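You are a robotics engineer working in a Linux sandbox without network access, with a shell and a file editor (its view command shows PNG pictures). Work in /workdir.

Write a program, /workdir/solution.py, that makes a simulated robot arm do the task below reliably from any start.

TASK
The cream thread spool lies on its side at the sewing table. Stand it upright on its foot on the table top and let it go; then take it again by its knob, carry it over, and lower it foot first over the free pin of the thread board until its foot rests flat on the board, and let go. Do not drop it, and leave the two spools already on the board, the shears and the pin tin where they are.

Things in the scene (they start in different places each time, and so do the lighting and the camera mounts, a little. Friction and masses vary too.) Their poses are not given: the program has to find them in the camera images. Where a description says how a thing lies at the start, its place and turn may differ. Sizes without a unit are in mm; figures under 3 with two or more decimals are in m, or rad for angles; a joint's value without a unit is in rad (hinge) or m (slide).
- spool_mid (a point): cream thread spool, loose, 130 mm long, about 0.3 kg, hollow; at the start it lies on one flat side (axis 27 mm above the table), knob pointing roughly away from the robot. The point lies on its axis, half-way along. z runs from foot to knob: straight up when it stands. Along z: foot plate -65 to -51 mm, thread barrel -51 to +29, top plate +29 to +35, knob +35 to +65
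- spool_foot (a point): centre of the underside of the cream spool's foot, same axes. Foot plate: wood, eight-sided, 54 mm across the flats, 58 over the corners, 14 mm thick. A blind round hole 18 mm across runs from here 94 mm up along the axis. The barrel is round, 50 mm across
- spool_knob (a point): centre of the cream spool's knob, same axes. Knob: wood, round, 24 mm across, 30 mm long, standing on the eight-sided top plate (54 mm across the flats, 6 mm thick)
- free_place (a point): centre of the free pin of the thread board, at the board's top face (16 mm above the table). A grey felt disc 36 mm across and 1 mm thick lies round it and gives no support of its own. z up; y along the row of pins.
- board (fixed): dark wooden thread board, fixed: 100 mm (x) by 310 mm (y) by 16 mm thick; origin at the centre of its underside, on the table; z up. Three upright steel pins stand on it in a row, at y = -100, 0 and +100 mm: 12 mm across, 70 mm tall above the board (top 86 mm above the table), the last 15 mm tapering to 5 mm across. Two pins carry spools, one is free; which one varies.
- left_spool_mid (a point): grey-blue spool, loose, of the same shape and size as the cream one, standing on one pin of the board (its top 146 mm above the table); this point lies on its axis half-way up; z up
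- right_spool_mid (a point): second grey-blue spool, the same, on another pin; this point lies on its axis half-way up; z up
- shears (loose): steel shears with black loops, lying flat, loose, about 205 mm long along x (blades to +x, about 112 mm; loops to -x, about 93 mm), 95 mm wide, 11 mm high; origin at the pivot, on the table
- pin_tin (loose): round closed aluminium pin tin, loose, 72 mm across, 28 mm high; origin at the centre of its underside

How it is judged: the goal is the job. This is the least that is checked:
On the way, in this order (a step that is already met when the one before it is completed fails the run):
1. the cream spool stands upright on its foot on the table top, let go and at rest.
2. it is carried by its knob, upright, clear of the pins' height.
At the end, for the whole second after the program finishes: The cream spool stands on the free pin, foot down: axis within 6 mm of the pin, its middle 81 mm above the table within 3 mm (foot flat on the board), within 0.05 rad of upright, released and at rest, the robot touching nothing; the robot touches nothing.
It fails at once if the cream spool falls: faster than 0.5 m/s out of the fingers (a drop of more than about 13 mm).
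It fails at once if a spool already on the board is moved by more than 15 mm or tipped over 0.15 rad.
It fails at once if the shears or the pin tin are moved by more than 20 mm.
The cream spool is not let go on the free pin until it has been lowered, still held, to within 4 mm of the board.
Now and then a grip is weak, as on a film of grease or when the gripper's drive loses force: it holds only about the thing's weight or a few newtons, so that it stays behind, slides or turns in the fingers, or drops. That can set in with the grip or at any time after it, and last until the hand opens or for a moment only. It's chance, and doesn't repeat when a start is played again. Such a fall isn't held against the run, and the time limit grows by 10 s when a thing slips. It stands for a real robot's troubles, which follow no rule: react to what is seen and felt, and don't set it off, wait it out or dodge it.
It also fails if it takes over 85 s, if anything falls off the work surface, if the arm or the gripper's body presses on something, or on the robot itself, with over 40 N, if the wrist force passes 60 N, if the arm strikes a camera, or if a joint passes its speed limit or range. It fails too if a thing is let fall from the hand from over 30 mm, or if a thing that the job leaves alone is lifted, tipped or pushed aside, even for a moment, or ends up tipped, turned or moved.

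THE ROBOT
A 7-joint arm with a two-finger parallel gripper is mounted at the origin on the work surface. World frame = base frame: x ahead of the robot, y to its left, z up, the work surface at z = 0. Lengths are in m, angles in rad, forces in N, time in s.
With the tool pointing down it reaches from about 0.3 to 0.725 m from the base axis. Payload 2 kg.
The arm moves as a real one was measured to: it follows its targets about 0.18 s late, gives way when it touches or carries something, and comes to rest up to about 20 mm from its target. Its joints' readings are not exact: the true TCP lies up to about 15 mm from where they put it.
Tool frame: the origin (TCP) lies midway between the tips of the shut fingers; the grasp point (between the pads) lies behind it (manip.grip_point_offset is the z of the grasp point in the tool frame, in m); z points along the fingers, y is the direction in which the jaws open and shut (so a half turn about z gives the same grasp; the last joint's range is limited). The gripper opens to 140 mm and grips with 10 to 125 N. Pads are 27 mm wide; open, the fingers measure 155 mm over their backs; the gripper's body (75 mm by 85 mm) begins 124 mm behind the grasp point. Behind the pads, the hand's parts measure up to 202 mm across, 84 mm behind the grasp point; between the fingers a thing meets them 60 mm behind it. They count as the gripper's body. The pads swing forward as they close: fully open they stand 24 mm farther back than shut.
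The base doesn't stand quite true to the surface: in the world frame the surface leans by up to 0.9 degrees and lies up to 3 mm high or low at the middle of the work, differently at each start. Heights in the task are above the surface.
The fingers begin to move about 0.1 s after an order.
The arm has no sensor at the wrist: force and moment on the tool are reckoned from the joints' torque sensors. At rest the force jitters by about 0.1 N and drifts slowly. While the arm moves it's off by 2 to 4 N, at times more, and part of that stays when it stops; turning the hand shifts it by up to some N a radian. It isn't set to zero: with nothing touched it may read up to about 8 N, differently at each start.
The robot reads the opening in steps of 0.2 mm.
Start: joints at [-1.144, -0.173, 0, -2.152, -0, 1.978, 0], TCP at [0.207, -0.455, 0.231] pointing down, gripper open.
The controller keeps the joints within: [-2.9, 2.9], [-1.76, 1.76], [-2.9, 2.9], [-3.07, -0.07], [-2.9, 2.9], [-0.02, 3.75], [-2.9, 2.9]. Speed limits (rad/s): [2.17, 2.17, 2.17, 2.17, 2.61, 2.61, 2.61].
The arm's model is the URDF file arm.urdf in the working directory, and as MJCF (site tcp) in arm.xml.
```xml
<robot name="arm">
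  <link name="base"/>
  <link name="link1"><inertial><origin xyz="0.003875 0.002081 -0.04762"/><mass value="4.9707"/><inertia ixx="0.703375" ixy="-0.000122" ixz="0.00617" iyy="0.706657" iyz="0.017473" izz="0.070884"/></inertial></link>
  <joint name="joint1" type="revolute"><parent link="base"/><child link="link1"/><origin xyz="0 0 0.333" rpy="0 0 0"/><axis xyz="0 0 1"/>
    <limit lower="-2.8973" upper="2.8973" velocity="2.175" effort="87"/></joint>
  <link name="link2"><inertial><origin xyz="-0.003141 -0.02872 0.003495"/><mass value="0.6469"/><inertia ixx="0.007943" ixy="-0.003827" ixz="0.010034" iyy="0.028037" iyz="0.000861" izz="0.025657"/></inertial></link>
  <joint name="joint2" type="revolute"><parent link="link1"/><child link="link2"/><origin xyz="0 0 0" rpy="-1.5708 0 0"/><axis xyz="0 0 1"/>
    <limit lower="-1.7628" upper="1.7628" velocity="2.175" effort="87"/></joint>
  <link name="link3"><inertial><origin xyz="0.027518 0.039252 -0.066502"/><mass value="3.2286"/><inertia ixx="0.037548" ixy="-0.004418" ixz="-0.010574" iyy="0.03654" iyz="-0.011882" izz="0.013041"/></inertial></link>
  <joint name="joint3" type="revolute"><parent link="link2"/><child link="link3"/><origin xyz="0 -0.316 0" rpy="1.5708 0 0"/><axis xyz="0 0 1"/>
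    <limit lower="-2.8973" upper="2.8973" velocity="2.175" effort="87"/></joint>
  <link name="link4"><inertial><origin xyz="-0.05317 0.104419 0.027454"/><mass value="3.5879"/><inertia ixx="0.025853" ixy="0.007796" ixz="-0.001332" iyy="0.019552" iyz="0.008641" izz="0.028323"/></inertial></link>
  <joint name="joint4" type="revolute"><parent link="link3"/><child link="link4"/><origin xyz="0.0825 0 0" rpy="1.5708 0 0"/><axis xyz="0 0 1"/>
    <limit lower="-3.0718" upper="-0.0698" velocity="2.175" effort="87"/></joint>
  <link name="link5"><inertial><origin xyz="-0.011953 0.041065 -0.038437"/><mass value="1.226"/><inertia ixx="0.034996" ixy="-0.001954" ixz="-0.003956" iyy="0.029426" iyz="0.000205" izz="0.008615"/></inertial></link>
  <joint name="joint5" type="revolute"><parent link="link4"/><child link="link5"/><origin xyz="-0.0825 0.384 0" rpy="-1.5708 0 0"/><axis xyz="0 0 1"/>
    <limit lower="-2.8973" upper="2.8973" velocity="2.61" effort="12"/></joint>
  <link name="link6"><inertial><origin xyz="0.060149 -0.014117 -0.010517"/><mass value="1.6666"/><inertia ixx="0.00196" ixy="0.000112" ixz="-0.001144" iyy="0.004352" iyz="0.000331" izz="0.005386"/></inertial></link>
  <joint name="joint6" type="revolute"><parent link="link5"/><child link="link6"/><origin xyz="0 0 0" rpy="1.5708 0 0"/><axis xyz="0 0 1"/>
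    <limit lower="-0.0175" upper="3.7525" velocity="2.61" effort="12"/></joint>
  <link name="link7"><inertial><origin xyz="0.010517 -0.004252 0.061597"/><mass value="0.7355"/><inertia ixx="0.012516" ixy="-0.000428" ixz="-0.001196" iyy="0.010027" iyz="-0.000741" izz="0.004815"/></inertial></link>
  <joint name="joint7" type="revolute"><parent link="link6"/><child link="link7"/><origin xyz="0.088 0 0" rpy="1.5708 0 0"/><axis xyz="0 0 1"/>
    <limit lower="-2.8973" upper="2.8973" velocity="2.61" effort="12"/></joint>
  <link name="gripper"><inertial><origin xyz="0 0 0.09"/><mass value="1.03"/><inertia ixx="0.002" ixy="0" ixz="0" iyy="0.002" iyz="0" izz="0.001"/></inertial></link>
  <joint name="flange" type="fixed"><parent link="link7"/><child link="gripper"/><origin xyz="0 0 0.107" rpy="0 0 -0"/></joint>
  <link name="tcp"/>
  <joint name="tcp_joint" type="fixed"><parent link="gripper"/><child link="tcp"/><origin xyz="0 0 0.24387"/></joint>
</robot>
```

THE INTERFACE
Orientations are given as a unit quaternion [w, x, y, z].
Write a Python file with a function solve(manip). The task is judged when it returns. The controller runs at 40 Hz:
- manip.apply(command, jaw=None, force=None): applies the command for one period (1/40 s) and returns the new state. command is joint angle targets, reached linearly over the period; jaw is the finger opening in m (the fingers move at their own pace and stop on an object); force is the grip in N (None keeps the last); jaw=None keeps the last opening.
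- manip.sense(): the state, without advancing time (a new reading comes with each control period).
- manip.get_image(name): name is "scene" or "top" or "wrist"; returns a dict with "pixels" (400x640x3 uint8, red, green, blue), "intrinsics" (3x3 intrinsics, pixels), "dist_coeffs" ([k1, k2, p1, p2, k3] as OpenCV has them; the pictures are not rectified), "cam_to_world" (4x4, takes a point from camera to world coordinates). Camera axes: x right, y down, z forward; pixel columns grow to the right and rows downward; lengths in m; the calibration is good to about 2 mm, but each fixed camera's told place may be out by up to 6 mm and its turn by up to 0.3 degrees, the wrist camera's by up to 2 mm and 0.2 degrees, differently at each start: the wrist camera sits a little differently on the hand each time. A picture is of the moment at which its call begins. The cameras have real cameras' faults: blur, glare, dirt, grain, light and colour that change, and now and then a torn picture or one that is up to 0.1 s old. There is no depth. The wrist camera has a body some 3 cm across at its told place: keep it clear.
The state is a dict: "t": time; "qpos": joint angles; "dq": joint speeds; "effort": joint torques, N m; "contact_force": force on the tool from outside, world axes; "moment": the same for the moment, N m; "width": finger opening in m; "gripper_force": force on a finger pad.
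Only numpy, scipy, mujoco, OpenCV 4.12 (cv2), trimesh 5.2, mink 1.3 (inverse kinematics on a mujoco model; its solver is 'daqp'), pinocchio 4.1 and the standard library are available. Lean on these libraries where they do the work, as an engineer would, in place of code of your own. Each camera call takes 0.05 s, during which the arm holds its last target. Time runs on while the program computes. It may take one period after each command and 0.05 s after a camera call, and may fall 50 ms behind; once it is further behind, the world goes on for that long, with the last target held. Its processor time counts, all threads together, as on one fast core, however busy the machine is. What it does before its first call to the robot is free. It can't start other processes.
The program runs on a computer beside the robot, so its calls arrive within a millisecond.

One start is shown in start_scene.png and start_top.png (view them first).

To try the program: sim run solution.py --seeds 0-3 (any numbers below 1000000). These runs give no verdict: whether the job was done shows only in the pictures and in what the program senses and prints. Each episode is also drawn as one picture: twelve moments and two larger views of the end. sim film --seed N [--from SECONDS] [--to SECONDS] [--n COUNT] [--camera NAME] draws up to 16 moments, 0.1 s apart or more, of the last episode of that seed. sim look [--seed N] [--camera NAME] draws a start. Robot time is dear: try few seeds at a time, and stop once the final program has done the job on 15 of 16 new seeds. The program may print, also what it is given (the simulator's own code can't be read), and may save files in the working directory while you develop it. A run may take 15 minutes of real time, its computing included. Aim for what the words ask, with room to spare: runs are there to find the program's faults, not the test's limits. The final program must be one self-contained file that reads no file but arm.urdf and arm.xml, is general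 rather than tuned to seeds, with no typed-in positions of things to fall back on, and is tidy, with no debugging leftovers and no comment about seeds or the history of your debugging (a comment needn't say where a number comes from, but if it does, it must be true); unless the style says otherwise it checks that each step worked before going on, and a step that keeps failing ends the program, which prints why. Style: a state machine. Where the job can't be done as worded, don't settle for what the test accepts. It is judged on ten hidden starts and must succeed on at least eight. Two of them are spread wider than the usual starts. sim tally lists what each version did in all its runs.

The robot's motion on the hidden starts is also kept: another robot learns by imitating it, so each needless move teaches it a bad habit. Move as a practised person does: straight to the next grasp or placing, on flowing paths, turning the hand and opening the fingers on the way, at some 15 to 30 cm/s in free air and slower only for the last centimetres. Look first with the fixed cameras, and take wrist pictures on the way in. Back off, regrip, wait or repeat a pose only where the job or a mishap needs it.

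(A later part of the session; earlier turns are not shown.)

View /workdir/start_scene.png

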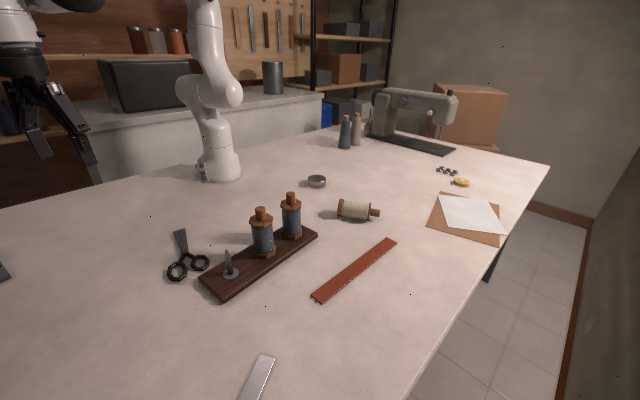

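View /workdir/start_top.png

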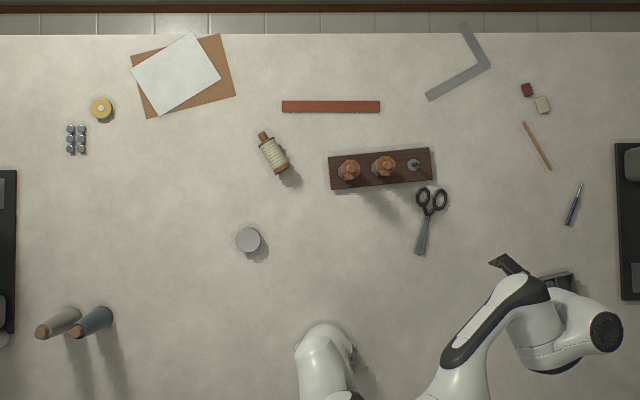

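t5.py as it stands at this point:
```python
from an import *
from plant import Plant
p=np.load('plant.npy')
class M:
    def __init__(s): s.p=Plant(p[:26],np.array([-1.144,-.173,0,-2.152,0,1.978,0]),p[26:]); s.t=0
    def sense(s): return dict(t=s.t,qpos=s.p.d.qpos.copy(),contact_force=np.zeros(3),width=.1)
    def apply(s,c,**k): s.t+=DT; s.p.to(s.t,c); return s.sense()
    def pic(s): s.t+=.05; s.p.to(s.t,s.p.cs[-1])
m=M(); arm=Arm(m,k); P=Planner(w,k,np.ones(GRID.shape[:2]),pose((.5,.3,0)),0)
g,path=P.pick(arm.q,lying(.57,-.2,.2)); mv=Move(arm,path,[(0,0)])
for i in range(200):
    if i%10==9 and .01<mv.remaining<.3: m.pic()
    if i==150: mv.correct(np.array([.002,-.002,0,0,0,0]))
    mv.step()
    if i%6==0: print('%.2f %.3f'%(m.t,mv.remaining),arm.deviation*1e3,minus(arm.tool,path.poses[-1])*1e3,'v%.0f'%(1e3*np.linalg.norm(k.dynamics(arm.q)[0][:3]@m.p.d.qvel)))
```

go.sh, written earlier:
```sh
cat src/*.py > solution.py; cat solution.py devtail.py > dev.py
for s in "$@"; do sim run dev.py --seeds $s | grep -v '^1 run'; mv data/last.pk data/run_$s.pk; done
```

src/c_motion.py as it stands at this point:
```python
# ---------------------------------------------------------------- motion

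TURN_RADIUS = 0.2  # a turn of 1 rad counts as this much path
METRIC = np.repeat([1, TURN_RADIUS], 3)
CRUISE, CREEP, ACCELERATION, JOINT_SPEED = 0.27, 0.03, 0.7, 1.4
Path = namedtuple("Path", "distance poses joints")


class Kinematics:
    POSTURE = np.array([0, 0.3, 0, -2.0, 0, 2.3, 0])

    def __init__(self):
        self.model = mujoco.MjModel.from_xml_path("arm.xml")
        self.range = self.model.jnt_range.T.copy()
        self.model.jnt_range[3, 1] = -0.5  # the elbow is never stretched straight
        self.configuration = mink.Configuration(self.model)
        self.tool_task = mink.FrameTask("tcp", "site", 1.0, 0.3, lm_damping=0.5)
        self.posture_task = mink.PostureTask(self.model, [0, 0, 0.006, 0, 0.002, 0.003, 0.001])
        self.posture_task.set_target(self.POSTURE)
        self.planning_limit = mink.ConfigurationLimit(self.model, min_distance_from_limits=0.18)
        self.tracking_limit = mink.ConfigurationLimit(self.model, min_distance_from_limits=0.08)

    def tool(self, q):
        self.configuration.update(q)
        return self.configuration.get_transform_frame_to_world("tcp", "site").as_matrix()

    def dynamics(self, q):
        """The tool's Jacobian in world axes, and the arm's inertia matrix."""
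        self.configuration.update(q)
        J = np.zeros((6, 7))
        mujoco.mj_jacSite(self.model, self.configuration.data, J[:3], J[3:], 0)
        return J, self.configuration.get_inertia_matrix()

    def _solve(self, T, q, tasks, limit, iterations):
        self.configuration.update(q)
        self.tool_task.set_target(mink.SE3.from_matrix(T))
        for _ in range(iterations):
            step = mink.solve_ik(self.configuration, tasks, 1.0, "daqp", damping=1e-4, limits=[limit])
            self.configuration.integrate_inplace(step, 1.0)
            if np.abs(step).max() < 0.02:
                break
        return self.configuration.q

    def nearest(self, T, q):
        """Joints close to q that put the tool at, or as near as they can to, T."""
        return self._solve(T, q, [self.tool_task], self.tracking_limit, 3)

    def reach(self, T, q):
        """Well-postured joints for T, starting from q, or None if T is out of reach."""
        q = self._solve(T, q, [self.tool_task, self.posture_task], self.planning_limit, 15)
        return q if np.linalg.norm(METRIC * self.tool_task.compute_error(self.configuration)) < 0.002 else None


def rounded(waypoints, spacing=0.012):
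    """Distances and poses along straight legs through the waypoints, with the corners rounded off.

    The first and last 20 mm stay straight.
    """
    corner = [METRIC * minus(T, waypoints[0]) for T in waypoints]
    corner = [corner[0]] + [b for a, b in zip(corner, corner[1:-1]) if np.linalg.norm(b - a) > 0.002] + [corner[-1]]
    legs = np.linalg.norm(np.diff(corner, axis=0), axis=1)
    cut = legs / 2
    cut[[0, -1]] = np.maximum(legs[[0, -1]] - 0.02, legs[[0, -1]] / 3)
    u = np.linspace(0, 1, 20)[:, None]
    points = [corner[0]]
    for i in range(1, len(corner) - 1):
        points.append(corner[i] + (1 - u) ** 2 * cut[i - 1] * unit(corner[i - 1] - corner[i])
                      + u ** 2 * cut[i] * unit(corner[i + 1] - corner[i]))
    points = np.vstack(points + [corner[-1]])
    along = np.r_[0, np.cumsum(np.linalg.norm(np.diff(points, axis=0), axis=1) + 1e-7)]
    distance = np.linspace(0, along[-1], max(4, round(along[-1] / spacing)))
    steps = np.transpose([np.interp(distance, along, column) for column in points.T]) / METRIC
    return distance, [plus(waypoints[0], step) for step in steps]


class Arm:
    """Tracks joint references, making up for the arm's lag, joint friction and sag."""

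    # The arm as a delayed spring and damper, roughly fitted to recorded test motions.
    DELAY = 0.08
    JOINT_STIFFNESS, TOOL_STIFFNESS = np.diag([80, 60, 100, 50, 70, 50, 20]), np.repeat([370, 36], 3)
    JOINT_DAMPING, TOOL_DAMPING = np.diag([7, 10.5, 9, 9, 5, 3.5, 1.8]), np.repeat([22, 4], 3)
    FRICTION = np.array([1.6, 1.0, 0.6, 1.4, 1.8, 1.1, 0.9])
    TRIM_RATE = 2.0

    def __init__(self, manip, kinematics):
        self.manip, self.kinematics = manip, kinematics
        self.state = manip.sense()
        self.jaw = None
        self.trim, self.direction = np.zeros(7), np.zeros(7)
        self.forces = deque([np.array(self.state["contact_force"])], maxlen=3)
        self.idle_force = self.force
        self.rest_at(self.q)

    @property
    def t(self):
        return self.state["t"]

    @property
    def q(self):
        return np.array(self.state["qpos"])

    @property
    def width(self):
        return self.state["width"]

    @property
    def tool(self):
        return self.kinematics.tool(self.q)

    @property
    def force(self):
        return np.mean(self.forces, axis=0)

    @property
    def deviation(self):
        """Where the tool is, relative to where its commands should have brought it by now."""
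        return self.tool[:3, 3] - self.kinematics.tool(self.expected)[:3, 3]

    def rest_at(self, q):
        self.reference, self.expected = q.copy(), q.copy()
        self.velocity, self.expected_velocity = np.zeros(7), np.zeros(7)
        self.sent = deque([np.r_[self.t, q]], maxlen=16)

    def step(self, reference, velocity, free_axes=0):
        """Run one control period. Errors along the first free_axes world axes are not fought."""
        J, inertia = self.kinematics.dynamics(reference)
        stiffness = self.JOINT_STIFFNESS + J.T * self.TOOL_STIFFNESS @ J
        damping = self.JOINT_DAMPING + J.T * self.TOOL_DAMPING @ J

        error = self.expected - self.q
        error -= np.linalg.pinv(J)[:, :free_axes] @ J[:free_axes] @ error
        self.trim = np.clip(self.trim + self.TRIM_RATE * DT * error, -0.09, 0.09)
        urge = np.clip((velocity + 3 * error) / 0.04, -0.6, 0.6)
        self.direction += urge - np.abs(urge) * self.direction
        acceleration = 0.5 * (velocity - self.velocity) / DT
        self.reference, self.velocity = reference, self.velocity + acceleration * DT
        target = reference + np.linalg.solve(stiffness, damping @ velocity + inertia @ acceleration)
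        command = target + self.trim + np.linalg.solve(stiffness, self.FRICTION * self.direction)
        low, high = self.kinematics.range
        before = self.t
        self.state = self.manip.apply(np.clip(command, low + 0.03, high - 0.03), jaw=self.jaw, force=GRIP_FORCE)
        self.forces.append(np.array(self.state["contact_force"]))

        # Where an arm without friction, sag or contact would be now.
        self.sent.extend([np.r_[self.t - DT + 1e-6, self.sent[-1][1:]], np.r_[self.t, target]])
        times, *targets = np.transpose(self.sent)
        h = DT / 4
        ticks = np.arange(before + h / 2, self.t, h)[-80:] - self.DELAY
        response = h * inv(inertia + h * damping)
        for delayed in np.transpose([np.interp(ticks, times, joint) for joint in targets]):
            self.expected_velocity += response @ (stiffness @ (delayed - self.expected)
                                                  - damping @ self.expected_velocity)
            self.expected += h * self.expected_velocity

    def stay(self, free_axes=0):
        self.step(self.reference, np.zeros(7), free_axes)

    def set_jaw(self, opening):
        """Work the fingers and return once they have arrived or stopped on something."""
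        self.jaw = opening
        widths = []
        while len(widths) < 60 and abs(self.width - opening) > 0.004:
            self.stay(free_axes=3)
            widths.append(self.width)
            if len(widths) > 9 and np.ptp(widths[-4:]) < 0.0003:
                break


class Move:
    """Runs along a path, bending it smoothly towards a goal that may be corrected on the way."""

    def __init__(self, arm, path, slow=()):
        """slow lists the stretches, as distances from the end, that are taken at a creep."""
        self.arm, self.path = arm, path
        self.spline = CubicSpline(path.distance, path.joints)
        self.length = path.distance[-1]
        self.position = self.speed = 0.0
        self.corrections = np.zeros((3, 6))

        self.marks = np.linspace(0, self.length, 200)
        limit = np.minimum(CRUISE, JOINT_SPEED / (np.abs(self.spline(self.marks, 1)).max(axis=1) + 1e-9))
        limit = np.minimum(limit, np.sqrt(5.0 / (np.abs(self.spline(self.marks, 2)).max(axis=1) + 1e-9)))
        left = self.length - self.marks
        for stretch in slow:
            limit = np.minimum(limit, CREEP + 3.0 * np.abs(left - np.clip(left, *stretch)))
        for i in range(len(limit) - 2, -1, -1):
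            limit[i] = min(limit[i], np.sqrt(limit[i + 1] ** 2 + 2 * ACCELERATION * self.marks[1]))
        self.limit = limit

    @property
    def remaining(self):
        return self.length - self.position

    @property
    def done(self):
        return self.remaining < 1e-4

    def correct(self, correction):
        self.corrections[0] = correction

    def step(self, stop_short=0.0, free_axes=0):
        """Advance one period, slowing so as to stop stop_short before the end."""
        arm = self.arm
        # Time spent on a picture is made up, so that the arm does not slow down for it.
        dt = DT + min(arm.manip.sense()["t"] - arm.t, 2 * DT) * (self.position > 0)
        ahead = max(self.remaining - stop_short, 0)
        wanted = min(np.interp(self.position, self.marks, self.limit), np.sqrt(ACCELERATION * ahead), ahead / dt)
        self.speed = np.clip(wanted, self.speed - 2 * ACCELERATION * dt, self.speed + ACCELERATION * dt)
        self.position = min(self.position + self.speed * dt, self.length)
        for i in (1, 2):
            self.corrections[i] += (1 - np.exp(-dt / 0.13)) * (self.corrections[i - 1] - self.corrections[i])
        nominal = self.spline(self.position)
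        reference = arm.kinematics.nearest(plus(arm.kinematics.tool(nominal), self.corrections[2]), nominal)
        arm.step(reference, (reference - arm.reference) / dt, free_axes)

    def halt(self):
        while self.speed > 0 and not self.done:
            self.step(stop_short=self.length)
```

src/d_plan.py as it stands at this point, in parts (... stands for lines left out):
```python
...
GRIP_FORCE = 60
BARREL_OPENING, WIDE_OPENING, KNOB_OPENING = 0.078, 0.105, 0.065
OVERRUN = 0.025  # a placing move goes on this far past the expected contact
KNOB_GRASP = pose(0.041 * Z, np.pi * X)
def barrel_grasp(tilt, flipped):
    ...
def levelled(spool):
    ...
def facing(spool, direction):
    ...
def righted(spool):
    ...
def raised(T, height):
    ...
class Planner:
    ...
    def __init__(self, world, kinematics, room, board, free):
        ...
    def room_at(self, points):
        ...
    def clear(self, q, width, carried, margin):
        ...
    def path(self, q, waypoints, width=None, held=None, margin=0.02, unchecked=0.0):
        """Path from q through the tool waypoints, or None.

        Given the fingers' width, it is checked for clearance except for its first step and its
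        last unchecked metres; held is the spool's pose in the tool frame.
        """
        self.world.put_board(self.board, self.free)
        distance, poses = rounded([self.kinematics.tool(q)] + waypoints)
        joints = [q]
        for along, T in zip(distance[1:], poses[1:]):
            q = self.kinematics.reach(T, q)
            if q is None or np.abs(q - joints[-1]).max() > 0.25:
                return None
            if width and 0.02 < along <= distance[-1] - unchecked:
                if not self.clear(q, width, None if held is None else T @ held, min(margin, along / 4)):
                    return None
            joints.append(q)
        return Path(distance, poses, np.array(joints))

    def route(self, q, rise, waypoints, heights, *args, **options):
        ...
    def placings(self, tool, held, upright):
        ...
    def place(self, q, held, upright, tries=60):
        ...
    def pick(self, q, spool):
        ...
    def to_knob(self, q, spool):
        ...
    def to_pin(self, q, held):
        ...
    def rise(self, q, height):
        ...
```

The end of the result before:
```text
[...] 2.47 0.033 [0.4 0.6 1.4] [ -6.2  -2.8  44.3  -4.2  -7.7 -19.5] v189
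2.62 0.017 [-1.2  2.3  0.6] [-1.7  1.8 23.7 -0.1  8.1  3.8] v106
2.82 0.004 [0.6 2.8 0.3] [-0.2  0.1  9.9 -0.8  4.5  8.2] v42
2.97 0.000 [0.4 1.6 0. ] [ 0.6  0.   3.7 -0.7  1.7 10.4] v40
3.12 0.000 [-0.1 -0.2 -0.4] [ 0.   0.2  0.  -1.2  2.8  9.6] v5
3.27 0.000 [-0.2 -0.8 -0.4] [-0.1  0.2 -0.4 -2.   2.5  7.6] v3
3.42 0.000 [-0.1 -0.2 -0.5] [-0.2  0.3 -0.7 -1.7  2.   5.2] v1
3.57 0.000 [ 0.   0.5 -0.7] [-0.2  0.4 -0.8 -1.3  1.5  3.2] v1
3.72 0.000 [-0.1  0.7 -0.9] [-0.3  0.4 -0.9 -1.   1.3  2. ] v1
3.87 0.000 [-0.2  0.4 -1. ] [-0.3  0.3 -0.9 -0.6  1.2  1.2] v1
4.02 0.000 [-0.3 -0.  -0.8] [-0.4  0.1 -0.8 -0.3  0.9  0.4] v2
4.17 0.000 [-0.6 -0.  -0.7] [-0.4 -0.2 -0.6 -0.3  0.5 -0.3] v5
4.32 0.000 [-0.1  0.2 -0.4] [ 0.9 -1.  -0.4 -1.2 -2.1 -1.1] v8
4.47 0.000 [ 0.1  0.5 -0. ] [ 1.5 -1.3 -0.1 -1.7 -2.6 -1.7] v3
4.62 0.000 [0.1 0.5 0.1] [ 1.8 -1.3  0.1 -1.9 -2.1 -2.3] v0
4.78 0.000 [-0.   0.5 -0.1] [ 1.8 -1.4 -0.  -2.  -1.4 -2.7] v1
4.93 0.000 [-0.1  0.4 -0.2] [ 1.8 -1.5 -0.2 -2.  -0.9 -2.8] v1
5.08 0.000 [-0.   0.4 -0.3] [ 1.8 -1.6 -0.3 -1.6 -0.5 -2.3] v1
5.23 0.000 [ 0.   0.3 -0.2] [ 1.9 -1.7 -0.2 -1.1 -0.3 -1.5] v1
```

```bash
cd /workdir; python - <<'E'
s=open('src/c_motion.py').read()
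s=s.replace("tasks, limit, iterations):","tasks, limit, iterations, tolerance=0.0):").replace("< 0.02:\n                break","< tolerance:\n                break")
s=s.replace("self.tracking_limit, 3)","self.tracking_limit, 2)")
s=s.replace("def reach(self, T, q):","def reach(self, T, q, iterations=15, tolerance=0.02):").replace("self.planning_limit, 15)","self.planning_limit, iterations, tolerance)")
open('src/c_motion.py','w').write(s)
s=open('src/d_plan.py').read()
s=s.replace("q = self.kinematics.reach(T, q)","q = self.kinematics.reach(T, q, iterations=2, tolerance=0.0)")
open('src/d_plan.py','w').write(s)
E
bash go.sh; python t5.py | head -12 | awk '{print $NF}' | xargs; bash go.sh 0
```

```text
v3 v73 v173 v232 v212 v206 v226 v230 v225 v224 v228 v226
seed 0: ran (17.3 s, 0.2 s of it while the program computed)
  peaks (forces smoothed over 0.04 s; joint_speed as a share of its limit): {'wrist_N': 12.32, 'joint_speed': 0.78}
  printed:
      0.0 s  survey
      0.0 s  take_barrel
      3.9 s  put_down
      7.3 s  take_knob
      9.5 s  thread_on_pin
     15.0 s  release
     16.0 s  done: the spool stands on the pin, 5.5 mm off its axis
seed 0 drawn, picture: /workdir/pics/film_16_0.png
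```

View /workdir/pics/film_16_0.png

```bash
cd /workdir; python an.py 0 f 0 20; python an.py 0 m 0 20 5; python an.py 0 i 1 20 2
```

View /workdir/m.png

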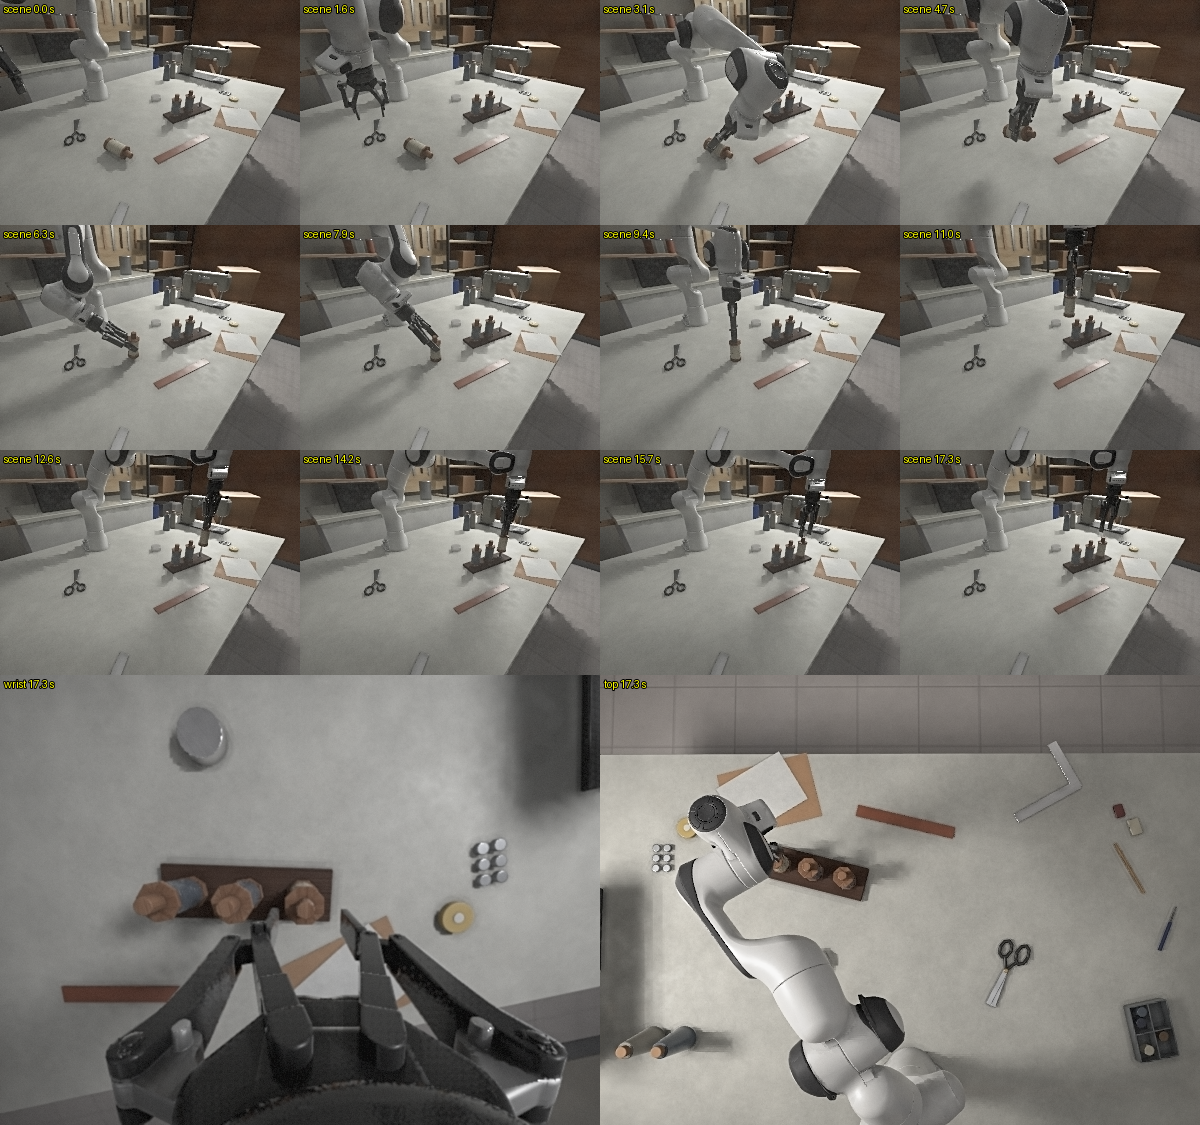

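```text
0.00 top 2 q0.87 [617.  379.1   0.1] [-0.  -0.  57.3]
0.05 scene 2 q0.87 [599.6 394.    0.3] [-0.  -0.  57.3]
0.00 top None q1.00 [ 573.4 -212.6   25.3] [56.1 11.6  0.3] | hand [ -67.8 -433.9  204.8] [ 12.7 -55.9  -0.4]
0.00 top None q0.57 [ 551.  -217.2   25.6] [-56.3 -10.7   0.4] | hand [ -72.8 -411.7  204.5] [-13.6  55.7  -0.4]
0.00 top None q0.56 [ 551.  -217.8   26. ] [-56.4 -10.2   0.5] | hand [ -72.3 -411.4  204.1] [-14.   55.6  -0.5]
1.50 wrist None q0.00 [ 573.4 -212.6   27. ] [56.1 11.6  0. ] | hand [ 146.7 -205.4   78.7] [ 41.7 -35.2 -17.4]
1.80 wrist None q0.00 [ 573.4 -212.6   27. ] [56.1 11.6  0. ] | hand [ 145.2 -128.    53.6] [ 46.1 -25.5 -22.6]
2.10 wrist None q0.71 [ 571.7 -223.1   30. ] [56.4 10.4 -0.2] | hand [113.6 -48.8  34.2] [ 48.4 -13.6 -27.4]
2.42 wrist None q0.42 [ 572.  -230.3   28.3] [57.1  4.4 -0. ] | hand [71.5 -6.7 27.5] [ 48.2   0.6 -30.9]
2.73 wrist None q0.77 [ 572.4 -222.9   32.3] [56.4 10.3  0.1] | hand [47.7 -4.4 19.3] [ 47.4  -2.3 -32.1]
3.05 wrist None q0.74 [ 571.7 -222.7   31.2] [56.3 10.6 -0.4] | hand [32.8  0.6  9.9] [ 47.2  -0.8 -32.5]
3.90 wrist None q0.77 [ 571.6 -226.3   32.7] [56.4 10.  -0.6] | hand [  5.6  -1.4 -20.8] [ 47.2   0.3 -32.5]
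4.15 wrist None q0.75 [ 573.3 -224.6   34.4] [56.4 10.  -0.3] | hand [  5.7  -1.4 -20.6] [ 47.2   0.4 -32.5]
4.47 wrist None q0.82 [ 582.2 -221.5   76.9] [56.2 11.   3.1] | hand [  5.6  -1.2 -20.8] [ 47.1   0.3 -32.6]
4.78 wrist None q0.82 [ 608.4 -223.4  156.7] [52.6 14.  18. ] | hand [  5.6  -1.  -21.3] [ 47.4   0.2 -32.2]
5.10 wrist None q0.67 [ 608.  -190.7  190.4] [43.  17.9 33.3] | hand [  5.9  -0.9 -20.5] [ 47.8   0.3 -31.6]
5.40 wrist None q0.79 [ 520.2 -131.   107.1] [37.1 14.5 41.2] | hand [  5.8  -1.1 -20.5] [ 47.4   0.5 -32.2]
5.72 wrist None q0.84 [ 493.5 -102.7   82.8] [27.7 11.  48.9] | hand [  6.   -1.  -19.7] [ 47.7   0.3 -31.7]
6.03 wrist None q0.81 [506.  -92.8 102.8] [14.3  6.3 55.1] | hand [  5.8  -1.2 -21. ] [ 47.2   0.4 -32.5]
6.35 wrist None q0.64 [509.  -77.8  83.8] [ 4.6  2.4 57.1] | hand [  6.   -1.1 -18.9] [ 47.7   0.4 -31.7]
7.30 wrist None q0.57 [515.3 -78.5  69.6] [ 0.3  0.5 57.3] | hand [ -1.   -7.  -22.3] [ 47.6   0.6 -31.9]
7.62 wrist None q0.66 [515.3 -79.5  70.3] [ 0.1 -0.  57.3] | hand [ -8.8  -6.8 -19.8] [ 45.3   0.5 -35.1]
7.95 wrist None q0.92 [517.2 -80.5  69.9] [ 0.   0.4 57.3] | hand [-20.    2.9   3. ] [ 32.8  -0.  -47. ]
8.28 wrist None q0.90 [518.1 -81.6  70.3] [-0.3  0.3 57.3] | hand [-9.   6.4 15.4] [ 19.5  -0.6 -53.9]
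8.60 wrist None q0.86 [519.2 -82.7  68.6] [-0.7  0.6 57.3] | hand [-5.7  3.5 36.4] [  6.7  -0.6 -56.9]
9.47 wrist None q0.80 [518.1 -84.1  68.8] [-0.7  0.9 57.3] | hand [ 2.8  0.4 42.7] [  0.3  -1.2 -57.3]
9.78 wrist None q0.82 [517.  -83.9  73.5] [-0.4  1.  57.3] | hand [ 2.7  0.3 42.7] [  0.5  -1.3 -57.3]
10.10 wrist None q0.86 [521.1 -69.5 143.9] [-0.6  0.4 57.3] | hand [ 3.  -0.1 42.8] [ -0.2  -1.2 -57.3]
10.40 wrist None q0.87 [529.8 -23.2 212.1] [-0.8  0.4 57.3] | hand [ 3.  -0.1 42.1] [ -0.1  -1.2 -57.3]
10.72 wrist None q0.83 [541.2  47.5 247.1] [-0.9  0.4 57.3] | hand [ 2.7 -0.1 41.2] [ -0.1  -1.3 -57.3]
11.03 wrist None q0.68 [555.  118.5 257.6] [ 0.3  0.5 57.3] | hand [ 1.2 -0.4 39.1] [  0.8  -1.2 -57.3]
11.35 wrist None q0.71 [570.1 200.6 257.9] [-0.5 -0.1 57.3] | hand [ 1.2 -0.8 37.7] [ -0.1  -1.1 -57.3]
11.35 wrist 2 q0.95 [624.2 365.    8.1] [-0.2  0.2 57.3]
11.65 wrist None q0.66 [588.2 260.7 257.8] [ 0.1  0.4 57.3] | hand [-0.   0.1 34.3] [  0.4  -1.4 -57.3]
11.65 wrist 2 q0.96 [623.7 365.4  11.2] [-0.2  0.5 57.3]
11.97 wrist None q0.73 [614.7 320.4 238.3] [-0.2  0.1 57.3] | hand [ 0.7 -0.6 36.1] [  0.1  -1.1 -57.3]
11.97 wrist 2 q0.97 [623.  365.9  14.8] [-0.1  0.4 57.3]
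12.28 wrist None q0.72 [623.2 360.2 202.3] [-0.3  0.1 57.3] | hand [ 0.7 -0.2 36.7] [ -0.2  -1.2 -57.3]
12.28 wrist 2 q0.97 [622.4 367.   16.9] [-0.4  0.1 57.3]
12.60 wrist None q0.70 [625.  368.2 181. ] [-0.6  0.  57.3] | hand [ 1.2 -0.1 37.1] [ -0.4  -1.1 -57.3]
12.60 wrist 2 q0.98 [622.2 368.4  15. ] [-0.3  0.3 57.3]
12.90 wrist None q0.78 [628.2 361.  176.2] [-0.3 -0.1 57.3] | hand [ 0.9  0.3 37.1] [ -0.2  -1.1 -57.3]
12.90 wrist 2 q0.99 [622.1 368.8  13.6] [-0.2  0.2 57.3]
15.30 wrist None q0.77 [618.8 373.4  93.9] [-0.6  0.6 57.3] | hand [ 0.8  2.1 40. ] [ -0.8  -1.7 -57.3]
15.62 wrist None q0.82 [619.2 373.3  93.4] [-0.5  0.3 57.3] | hand [-1.6  6.2 58.3] [ -0.2  -1.8 -57.3]
0.28 [ 206.6 -454.4  230. ] v0 [-0. -0. -0.] 0.0° [ 2.1  1.9 -2.9] 140.0 0
0.40 [ 208.  -453.6  229.4] v48 [ 0.8  0.2 -0.4] 0.0° [ 0.4  0.8 -2.1] 130.1 0
0.53 [ 217.  -447.7  225. ] v137 [ 1.9  0.6 -2.5] 0.2° [-0.8  0.2 -3.9] 99.0 0
0.65 [ 233.1 -436.1  218.1] v197 [ 1.3  0.9 -4.5] 0.2° [-0.1  1.1 -2.4] 78.1 0
0.78 [ 254.8 -421.2  210.7] v231 [-0.4 -0.1 -4.7] 0.3° [-1.   2.7 -3.8] 78.0 0
0.90 [ 277.4 -406.3  203.9] v215 [-1.4 -1.3 -3.8] 0.5° [-0.1  2.  -3. ] 78.0 0
1.02 [ 299.1 -391.8  197.4] v219 [-1.2 -1.5 -2.8] 0.5° [ 1.1  2.  -3.1] 78.0 0
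1.15 [ 321.5 -376.7  190.6] v228 [-0.3 -0.7 -2. ] 0.4° [-0.7  1.1 -3.6] 78.0 0
1.27 [ 344.2 -360.9  183.1] v231 [ 0.3  0.  -1.5] 0.3° [-1.1  0.4 -0.9] 78.0 0
1.40 [ 366.8 -345.1  174.8] v229 [ 0.3  0.4 -1.3] 0.2° [-2.   3.1 -3.7] 78.0 0
1.57 [ 397.7 -323.4  162.4] v226 [ 0.   0.6 -1. ] 0.2° [-3.3  1.6 -1.9] 78.0 0
1.70 [ 418.  -309.5  153.2] v211 [ 0.1  0.7 -0.8] 0.2° [-3.7  1.  -2.6] 78.0 0
1.88 [ 448.7 -288.1  138.9] v240 [-0.4  1.4 -0.9] 0.1° [-2.4  1.3 -2.7] 78.0 0
2.00 [ 469.3 -273.4  127.3] v221 [-0.3  1.2 -0.6] 0.1° [-3.   1.4 -3. ] 78.0 0
2.17 [ 498.9 -252.9  109.8] v221 [-0.9  1.1 -0.1] 0.1° [-3.1  1.7 -3.3] 78.0 0
2.30 [ 515.  -243.3   98.5] v132 [-0.5  0.4  1. ] 0.2° [-5.5  2.7 -1.9] 78.0 0
2.42 [ 527.4 -239.3   90.3] v117 [-0.4  1.6  1.5] 0.2° [-4.5 -0.  -2.1] 78.0 0
2.60 [ 539.6 -233.1   79.2] v77 [1.  4.3 1.7] 0.3° [-2.7  0.2 -2.5] 78.0 0
2.73 [ 544.5 -230.7   75. ] v36 [1.9 4.8 1.7] 0.4° [-3.1 -0.3 -2.6] 78.0 0
2.90 [ 545.7 -232.5   74.1] v32 [1.5 2.  0.9] 0.4° [-3.6 -1.9 -0.1] 78.0 0
3.02 [ 549.5 -227.    62.2] v180 [-2.6  3.4 -1.9] 0.5° [-2.5 -0.8 -0.1] 78.0 0
3.20 [ 553.5 -225.    38. ] v94 [-2.5 -0.9  2.8] 0.4° [-1.9  0.1 -2.1] 78.0 0
3.33 [ 554.7 -228.5   30.2] v51 [-0.6 -3.3  5. ] 0.3° [-2.7 -0.6 -0.3] 78.0 0
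3.45 [ 556.2 -228.2   24.1] v48 [ 0.8 -1.5  2.8] 0.5° [-3.8 -0.5  0.1] 78.0 0
3.58 [ 556.3 -228.3   19.2] v19 [ 0.6 -1.4  0.1] 0.6° [-4.3  0.9 -1.1] 78.0 0
3.70 [ 555.7 -229.7   18.8] v17 [-0.2 -3.4 -1.1] 0.4° [-3.9  1.  -1.4] 61.9 0
3.83 [ 555.8 -230.1   18.9] v11 [-0.3 -4.3 -0.9] 0.1° [-3.1  0.9 -0.1] 47.2 61
4.05 [ 555.7 -230.5   19. ] v6 [-0.  -4.9  0.2] 0.2° [-4.8 -0.2 -3.5] 47.2 60
4.22 [ 559.8 -226.7   25.7] v108 [ 4.9 -0.9 -5.7] 0.7° [-3.  -0.3 -7.6] 47.2 60
4.35 [ 563.5 -223.9   41.6] v147 [ 7.3  1.4 -9.7] 0.9° [-3.   0.5 -8.9] 47.2 60
4.47 [ 567.1 -225.8   62.1] v246 [11.7 -5.  -4.9] 1.4° [ -5.2   1.2 -10.2] 47.2 60
4.65 [ 584.6 -230.   108.3] v252 [ 34.2 -19.7  21.9] 4.8° [-5.8 -1.  -6.1] 47.2 60
4.78 [ 597.7 -227.   137.7] v254 [ 48.1 -26.1  46.5] 6.9° [-3.4 -2.6 -5.4] 47.2 60
4.95 [ 600.4 -211.9  164.8] v140 [ 56.1 -24.2  66. ] 7.9° [-5.2 -0.7 -7.1] 47.2 60
5.08 [ 603.8 -196.1  169.7] v127 [ 59.6 -22.6  68.6] 7.9° [-2.6 -3.3 -4.6] 47.2 60
5.25 [ 575.8 -169.   147.9] v495 [ 39.7 -10.7  43.9] 4.6° [-4.4 -5.  -2.4] 47.2 60
5.38 [ 526.9 -135.1   96.2] v633 [-10.5   8.   -8.1] 1.8° [-5.   0.1 -7.9] 47.2 60
5.55 [ 485.9 -108.7   50.2] v51 [-47.9  21.1 -51.9] 5.5° [-5.4 -3.7 14.1] 47.2 63
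5.67 [ 491.  -100.3   58.1] v118 [-43.6  17.6 -44.1] 4.8° [-4.6 -2.  -9.5] 47.2 60
5.85 [503.3 -95.5  74.2] v80 [-27.4  11.3 -24.2] 2.7° [-4.  -0.5 -9.9] 47.2 60
5.97 [510.3 -89.   81.7] v90 [-19.7   8.6 -14.3] 1.8° [-3.2 -3.  -8.2] 47.2 60
6.15 [514.7 -78.7  81.3] v65 [-11.8   6.6  -4.8] 0.9° [-2.9 -1.  -9.2] 47.2 60
6.28 [515.8 -72.3  73.2] v90 [-8.7  5.8 -3.2] 0.7° [ -2.6  -1.8 -10.1] 47.2 60
6.45 [518.1 -67.8  60.6] v61 [-5.5  4.4 -3.9] 0.7° [-2.4 -1.1 -9.2] 47.2 60
6.58 [520.3 -67.2  55.3] v34 [-3.9  3.4 -4.6] 0.6° [-2.8 -1.2 -8.7] 47.2 60
6.70 [522. -67.  53.] v16 [-2.3  2.5 -3.4] 0.4° [-2.9 -0.3 -8.1] 47.2 60
6.83 [523.2 -67.4  53. ] v9 [-0.5  1.9  0.4] 0.3° [-4.2 -0.  -6.8] 47.2 60
6.95 [524.4 -67.9  53.2] v15 [1.3 1.3 4.8] 0.4° [-5.5  0.2 -4.1] 47.2 61
7.08 [525.8 -67.8  53.5] v29 [1.4 0.2 0.3] 0.2° [-5.  -0.1 -6.9] 51.2 0
7.20 [528.9 -68.   55.5] v46 [ 4.5 -0.   2.3] 0.5° [-4.2  0.5 -7.2] 82.0 0
7.38 [534.8 -67.4  59.2] v27 [10.4  0.5  6.1] 0.8° [-2.8 -1.1 -7.7] 105.0 0
7.50 [535.7 -66.   61.1] v25 [11.8  2.5  8.3] 0.9° [-2.1 -1.9 -9.4] 105.0 0
7.62 [533.7 -67.2  65.2] v52 [10.8  3.4  9.8] 1.0° [ -1.1  -1.2 -10.5] 105.0 0
7.80 [530.1 -67.1  77.1] v76 [4.4 3.1 6. ] 0.8° [-1.5 -0.9 -7.4] 105.0 0
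7.92 [524.9 -67.   82.9] v50 [1.  3.2 3.7] 0.8° [-0.6 -1.7 -6.7] 105.0 0
8.10 [520.  -68.3  86.7] v51 [-1.5  3.8  1.9] 0.3° [-1.  -0.7 -5.9] 105.0 0
8.22 [515.  -73.2  86.6] v40 [-2.7  5.3  0.2] 0.3° [-3.1 -2.1 -4.7] 105.0 0
8.40 [518.1 -77.5  94.3] v78 [-0.9  0.5 -1.2] 0.3° [-4.8 -2.7 -4.3] 105.0 0
8.53 [517.1 -79.4 101.3] v59 [-0.7 -0.2  0. ] 0.3° [-3.2 -2.9 -5.1] 105.0 0
8.70 [517.5 -78.8 108.8] v25 [-0.5  0.1  1.6] 0.4° [-3.9 -2.8 -4.7] 105.0 0
8.82 [516.9 -80.1 110.4] v22 [-0.5  0.7  1.6] 0.3° [-3.7 -2.5 -5.2] 105.0 0
8.95 [516.4 -81.4 111.1] v6 [-0.9  0.9  0.9] 0.2° [-4.1 -2.6 -4.6] 105.0 0
9.07 [516.9 -81.3 111.3] v8 [-1.  -0.3  0.4] 0.2° [-4.3 -3.5 -4.6] 95.2 0
9.20 [516.7 -82.4 111.2] v10 [-0.9 -1.3  0.3] 0.3° [-4.4 -3.1 -4.1] 63.9 0
9.32 [516.4 -84.  111.2] v18 [-1.2 -2.8  0.1] 0.4° [-4.2 -2.2 -3.4] 32.6 0
9.45 [516.1 -85.8 111.5] v10 [-1.5 -4.8  0.4] 0.5° [-4.  -1.5 -3.1] 20.7 59
9.62 [516.  -86.7 111.6] v1 [-1.6 -5.8  0.5] 0.5° [-3.7 -1.9 -5.7] 20.7 59
9.75 [515.4 -86.1 114.5] v60 [-2.3 -5.3 -3.2] 0.4° [-4.1 -4.5 -9.7] 20.7 59
9.93 [516.5 -83.6 137.5] v207 [ -2.2  -3.2 -10.4] 0.7° [-3.7 -5.2 -9.2] 20.7 59
10.05 [518.2 -76.8 171.5] v319 [ -1.   -2.  -12.2] 0.9° [-5.2 -3.2 -8.2] 20.7 59
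10.22 [523.1 -56.3 220.7] v263 [-0.3 -1.7 -8.3] 0.9° [-3.5 -4.  -6.9] 20.7 59
10.35 [526.1 -35.6 245.6] v265 [-1.  -2.8 -3.1] 0.6° [-4.5 -5.3 -6.9] 20.7 59
10.53 [531.7   0.6 271.9] v226 [-3.1 -3.7  1.3] 0.3° [-4.8 -1.8 -6.9] 20.7 59
10.65 [535.7  27.5 283.3] v248 [-4.2 -3.3  2.4] 0.3° [-3.4 -4.5 -6.1] 20.7 59
10.82 [544.   69.9 293.2] v246 [-3.6 -3.   1.6] 0.2° [-4.5 -2.3 -5. ] 20.7 59
10.95 [550.1  98.6 295.8] v244 [-2.6 -2.1  0.7] 0.1° [-3.7 -2.6 -8.3] 20.7 59
11.12 [559.1 142.4 297.2] v251 [-1.6 -1.4 -0.2] 0.1° [-4.7 -1.8 -7.6] 20.7 59
11.25 [564.8 172.2 296.4] v259 [-1.4  0.4 -0. ] 0.1° [-5.3 -2.9 -7.7] 20.7 59
11.43 [571.8 218.7 294.5] v264 [-2.3  3.4  0.1] 0.2° [-3.6 -1.4 -8.1] 20.7 59
11.55 [578.2 244.7 292.7] v178 [-3.1  4.5 -0. ] 0.4° [-4.9  1.1 -7.4] 20.7 59
11.72 [595.6 272.7 290.5] v202 [-3.5  3.6 -0. ] 0.2° [-1.9 -1.  -5.9] 20.7 59
11.85 [605.3 294.4 284.5] v210 [-1.7  1.3  0.8] 0.2° [-2.6 -1.6 -6.8] 20.7 59
11.97 [613.6 319.3 274.4] v236 [ 0.2 -3.2  1.1] 0.2° [-1.8 -0.3 -6.8] 20.7 59
12.15 [619.1 347.9 253.6] v180 [ 0.4 -4.5  1.6] 0.3° [-1.2  1.4 -6.6] 20.7 59
12.28 [622.2 359.5 238.9] v128 [ 0.3 -1.   1.8] 0.1° [-3.9  2.3 -6.6] 20.7 59
12.45 [622.6 368.7 224.3] v61 [-0.6  5.9  1.2] 0.2° [-3.5  2.5 -6.4] 20.7 59
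12.57 [623.  368.4 218.9] v48 [ 0.2  4.9 -0. ] 0.2° [-2.7  3.3 -5.3] 20.7 59
12.75 [626.6 361.9 213.6] v43 [ 4.7 -3.1  0.2] 0.6° [-2.5  3.2 -5.9] 20.7 59
12.88 [627.3 360.3 213.2] v13 [ 6.  -5.8  0.8] 0.7° [-1.6  3.4 -6.1] 20.7 59
13.05 [624.5 365.1 213.3] v42 [ 3.2 -1.3  0.4] 0.4° [-0.2  0.6 -6.6] 20.7 59
13.18 [621.9 369.4 213.2] v36 [0.5 2.6 0.3] 0.3° [-0.8  1.3 -6.4] 20.7 59
13.30 [620.1 371.2 212.3] v31 [-1.2  3.7  0.4] 0.3° [-1.2  0.7 -6.1] 20.7 59
13.43 [619.4 368.5 208. ] v47 [-1.8  0.7  0.6] 0.2° [-3.4  2.6 -5.5] 20.7 59
13.55 [620.5 365.7 203.3] v41 [-0.7 -2.2  0.1] 0.3° [-3.8  2.9 -5.5] 20.7 59
13.68 [621.4 364.7 199.1] v33 [ 0.2 -3.1 -0.6] 0.3° [-3.4  1.3 -5.6] 20.7 59
13.80 [621.4 365.8 195.2] v30 [ 0.1 -2.  -0.9] 0.3° [-2.5  1.  -5.6] 20.7 59
13.93 [621.3 367.2 192.2] v27 [ 0.1 -0.7 -0.2] 0.1° [-3.1  1.3 -4.9] 20.7 59
14.05 [621.5 367.6 187.8] v47 [ 0.3 -0.3  0.7] 0.1° [-3.5  2.5 -4.5] 20.7 59
14.18 [620.9 367.7 180. ] v78 [-0.3 -0.2  1. ] 0.1° [-3.2  2.3 -4.3] 20.7 59
14.30 [620.7 368.1 168.1] v114 [-0.5  0.2  0.7] 0.1° [-3.5  1.7 -4.7] 20.7 59
14.43 [620.4 368.9 153.8] v103 [-0.7  1.1  0.6] 0.1° [-2.8  0.4 -6. ] 20.7 59
14.55 [619.7 370.1 143.6] v63 [-1.4  2.2 -0.3] 0.1° [-3.3  0.4 -5.9] 20.7 59
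14.68 [619.2 370.9 137.6] v36 [-2.   3.  -1.3] 0.1° [-2.3  0.8 -6.8] 20.7 59
14.80 [618.8 371.6 133.9] v26 [-2.5  3.7 -1.8] 0.2° [-2.4  0.4 -6.5] 20.7 59
14.93 [618.7 372.3 133.5] v1 [-2.6  4.4  1.3] 0.3° [-2.9 -0.7 -2.7] 20.7 59
15.05 [618.7 372.3 133.4] v1 [ 0. -0. -0.] 0.0° [-3.6 -1.   0. ] 20.7 59
15.18 [618.8 372.8 133.6] v15 [0.1 0.5 0.1] 0.1° [-2.5 -0.1 -3.6] 30.7 0
15.30 [618.4 374.8 133.9] v14 [-0.3  2.4  0.4] 0.2° [-2.1 -0.8 -3.7] 61.9 0
15.47 [619.9 377.3 137.2] v49 [1.2 5.  3.4] 0.6° [-3.6 -0.4 -6.4] 65.0 0
15.60 [621.3 377.6 148.3] v135 [2.8 5.4 5.6] 0.8° [-2.1 -0.2 -6.6] 65.0 0
15.78 [621.  375.1 176.5] v144 [2.1 2.7 3.5] 0.6° [-1.3  2.3 -5.5] 65.0 0
15.90 [620.  373.6 189.6] v73 [1.5 1.3 1.8] 0.3° [-2.9  2.5 -4.8] 65.0 0
```

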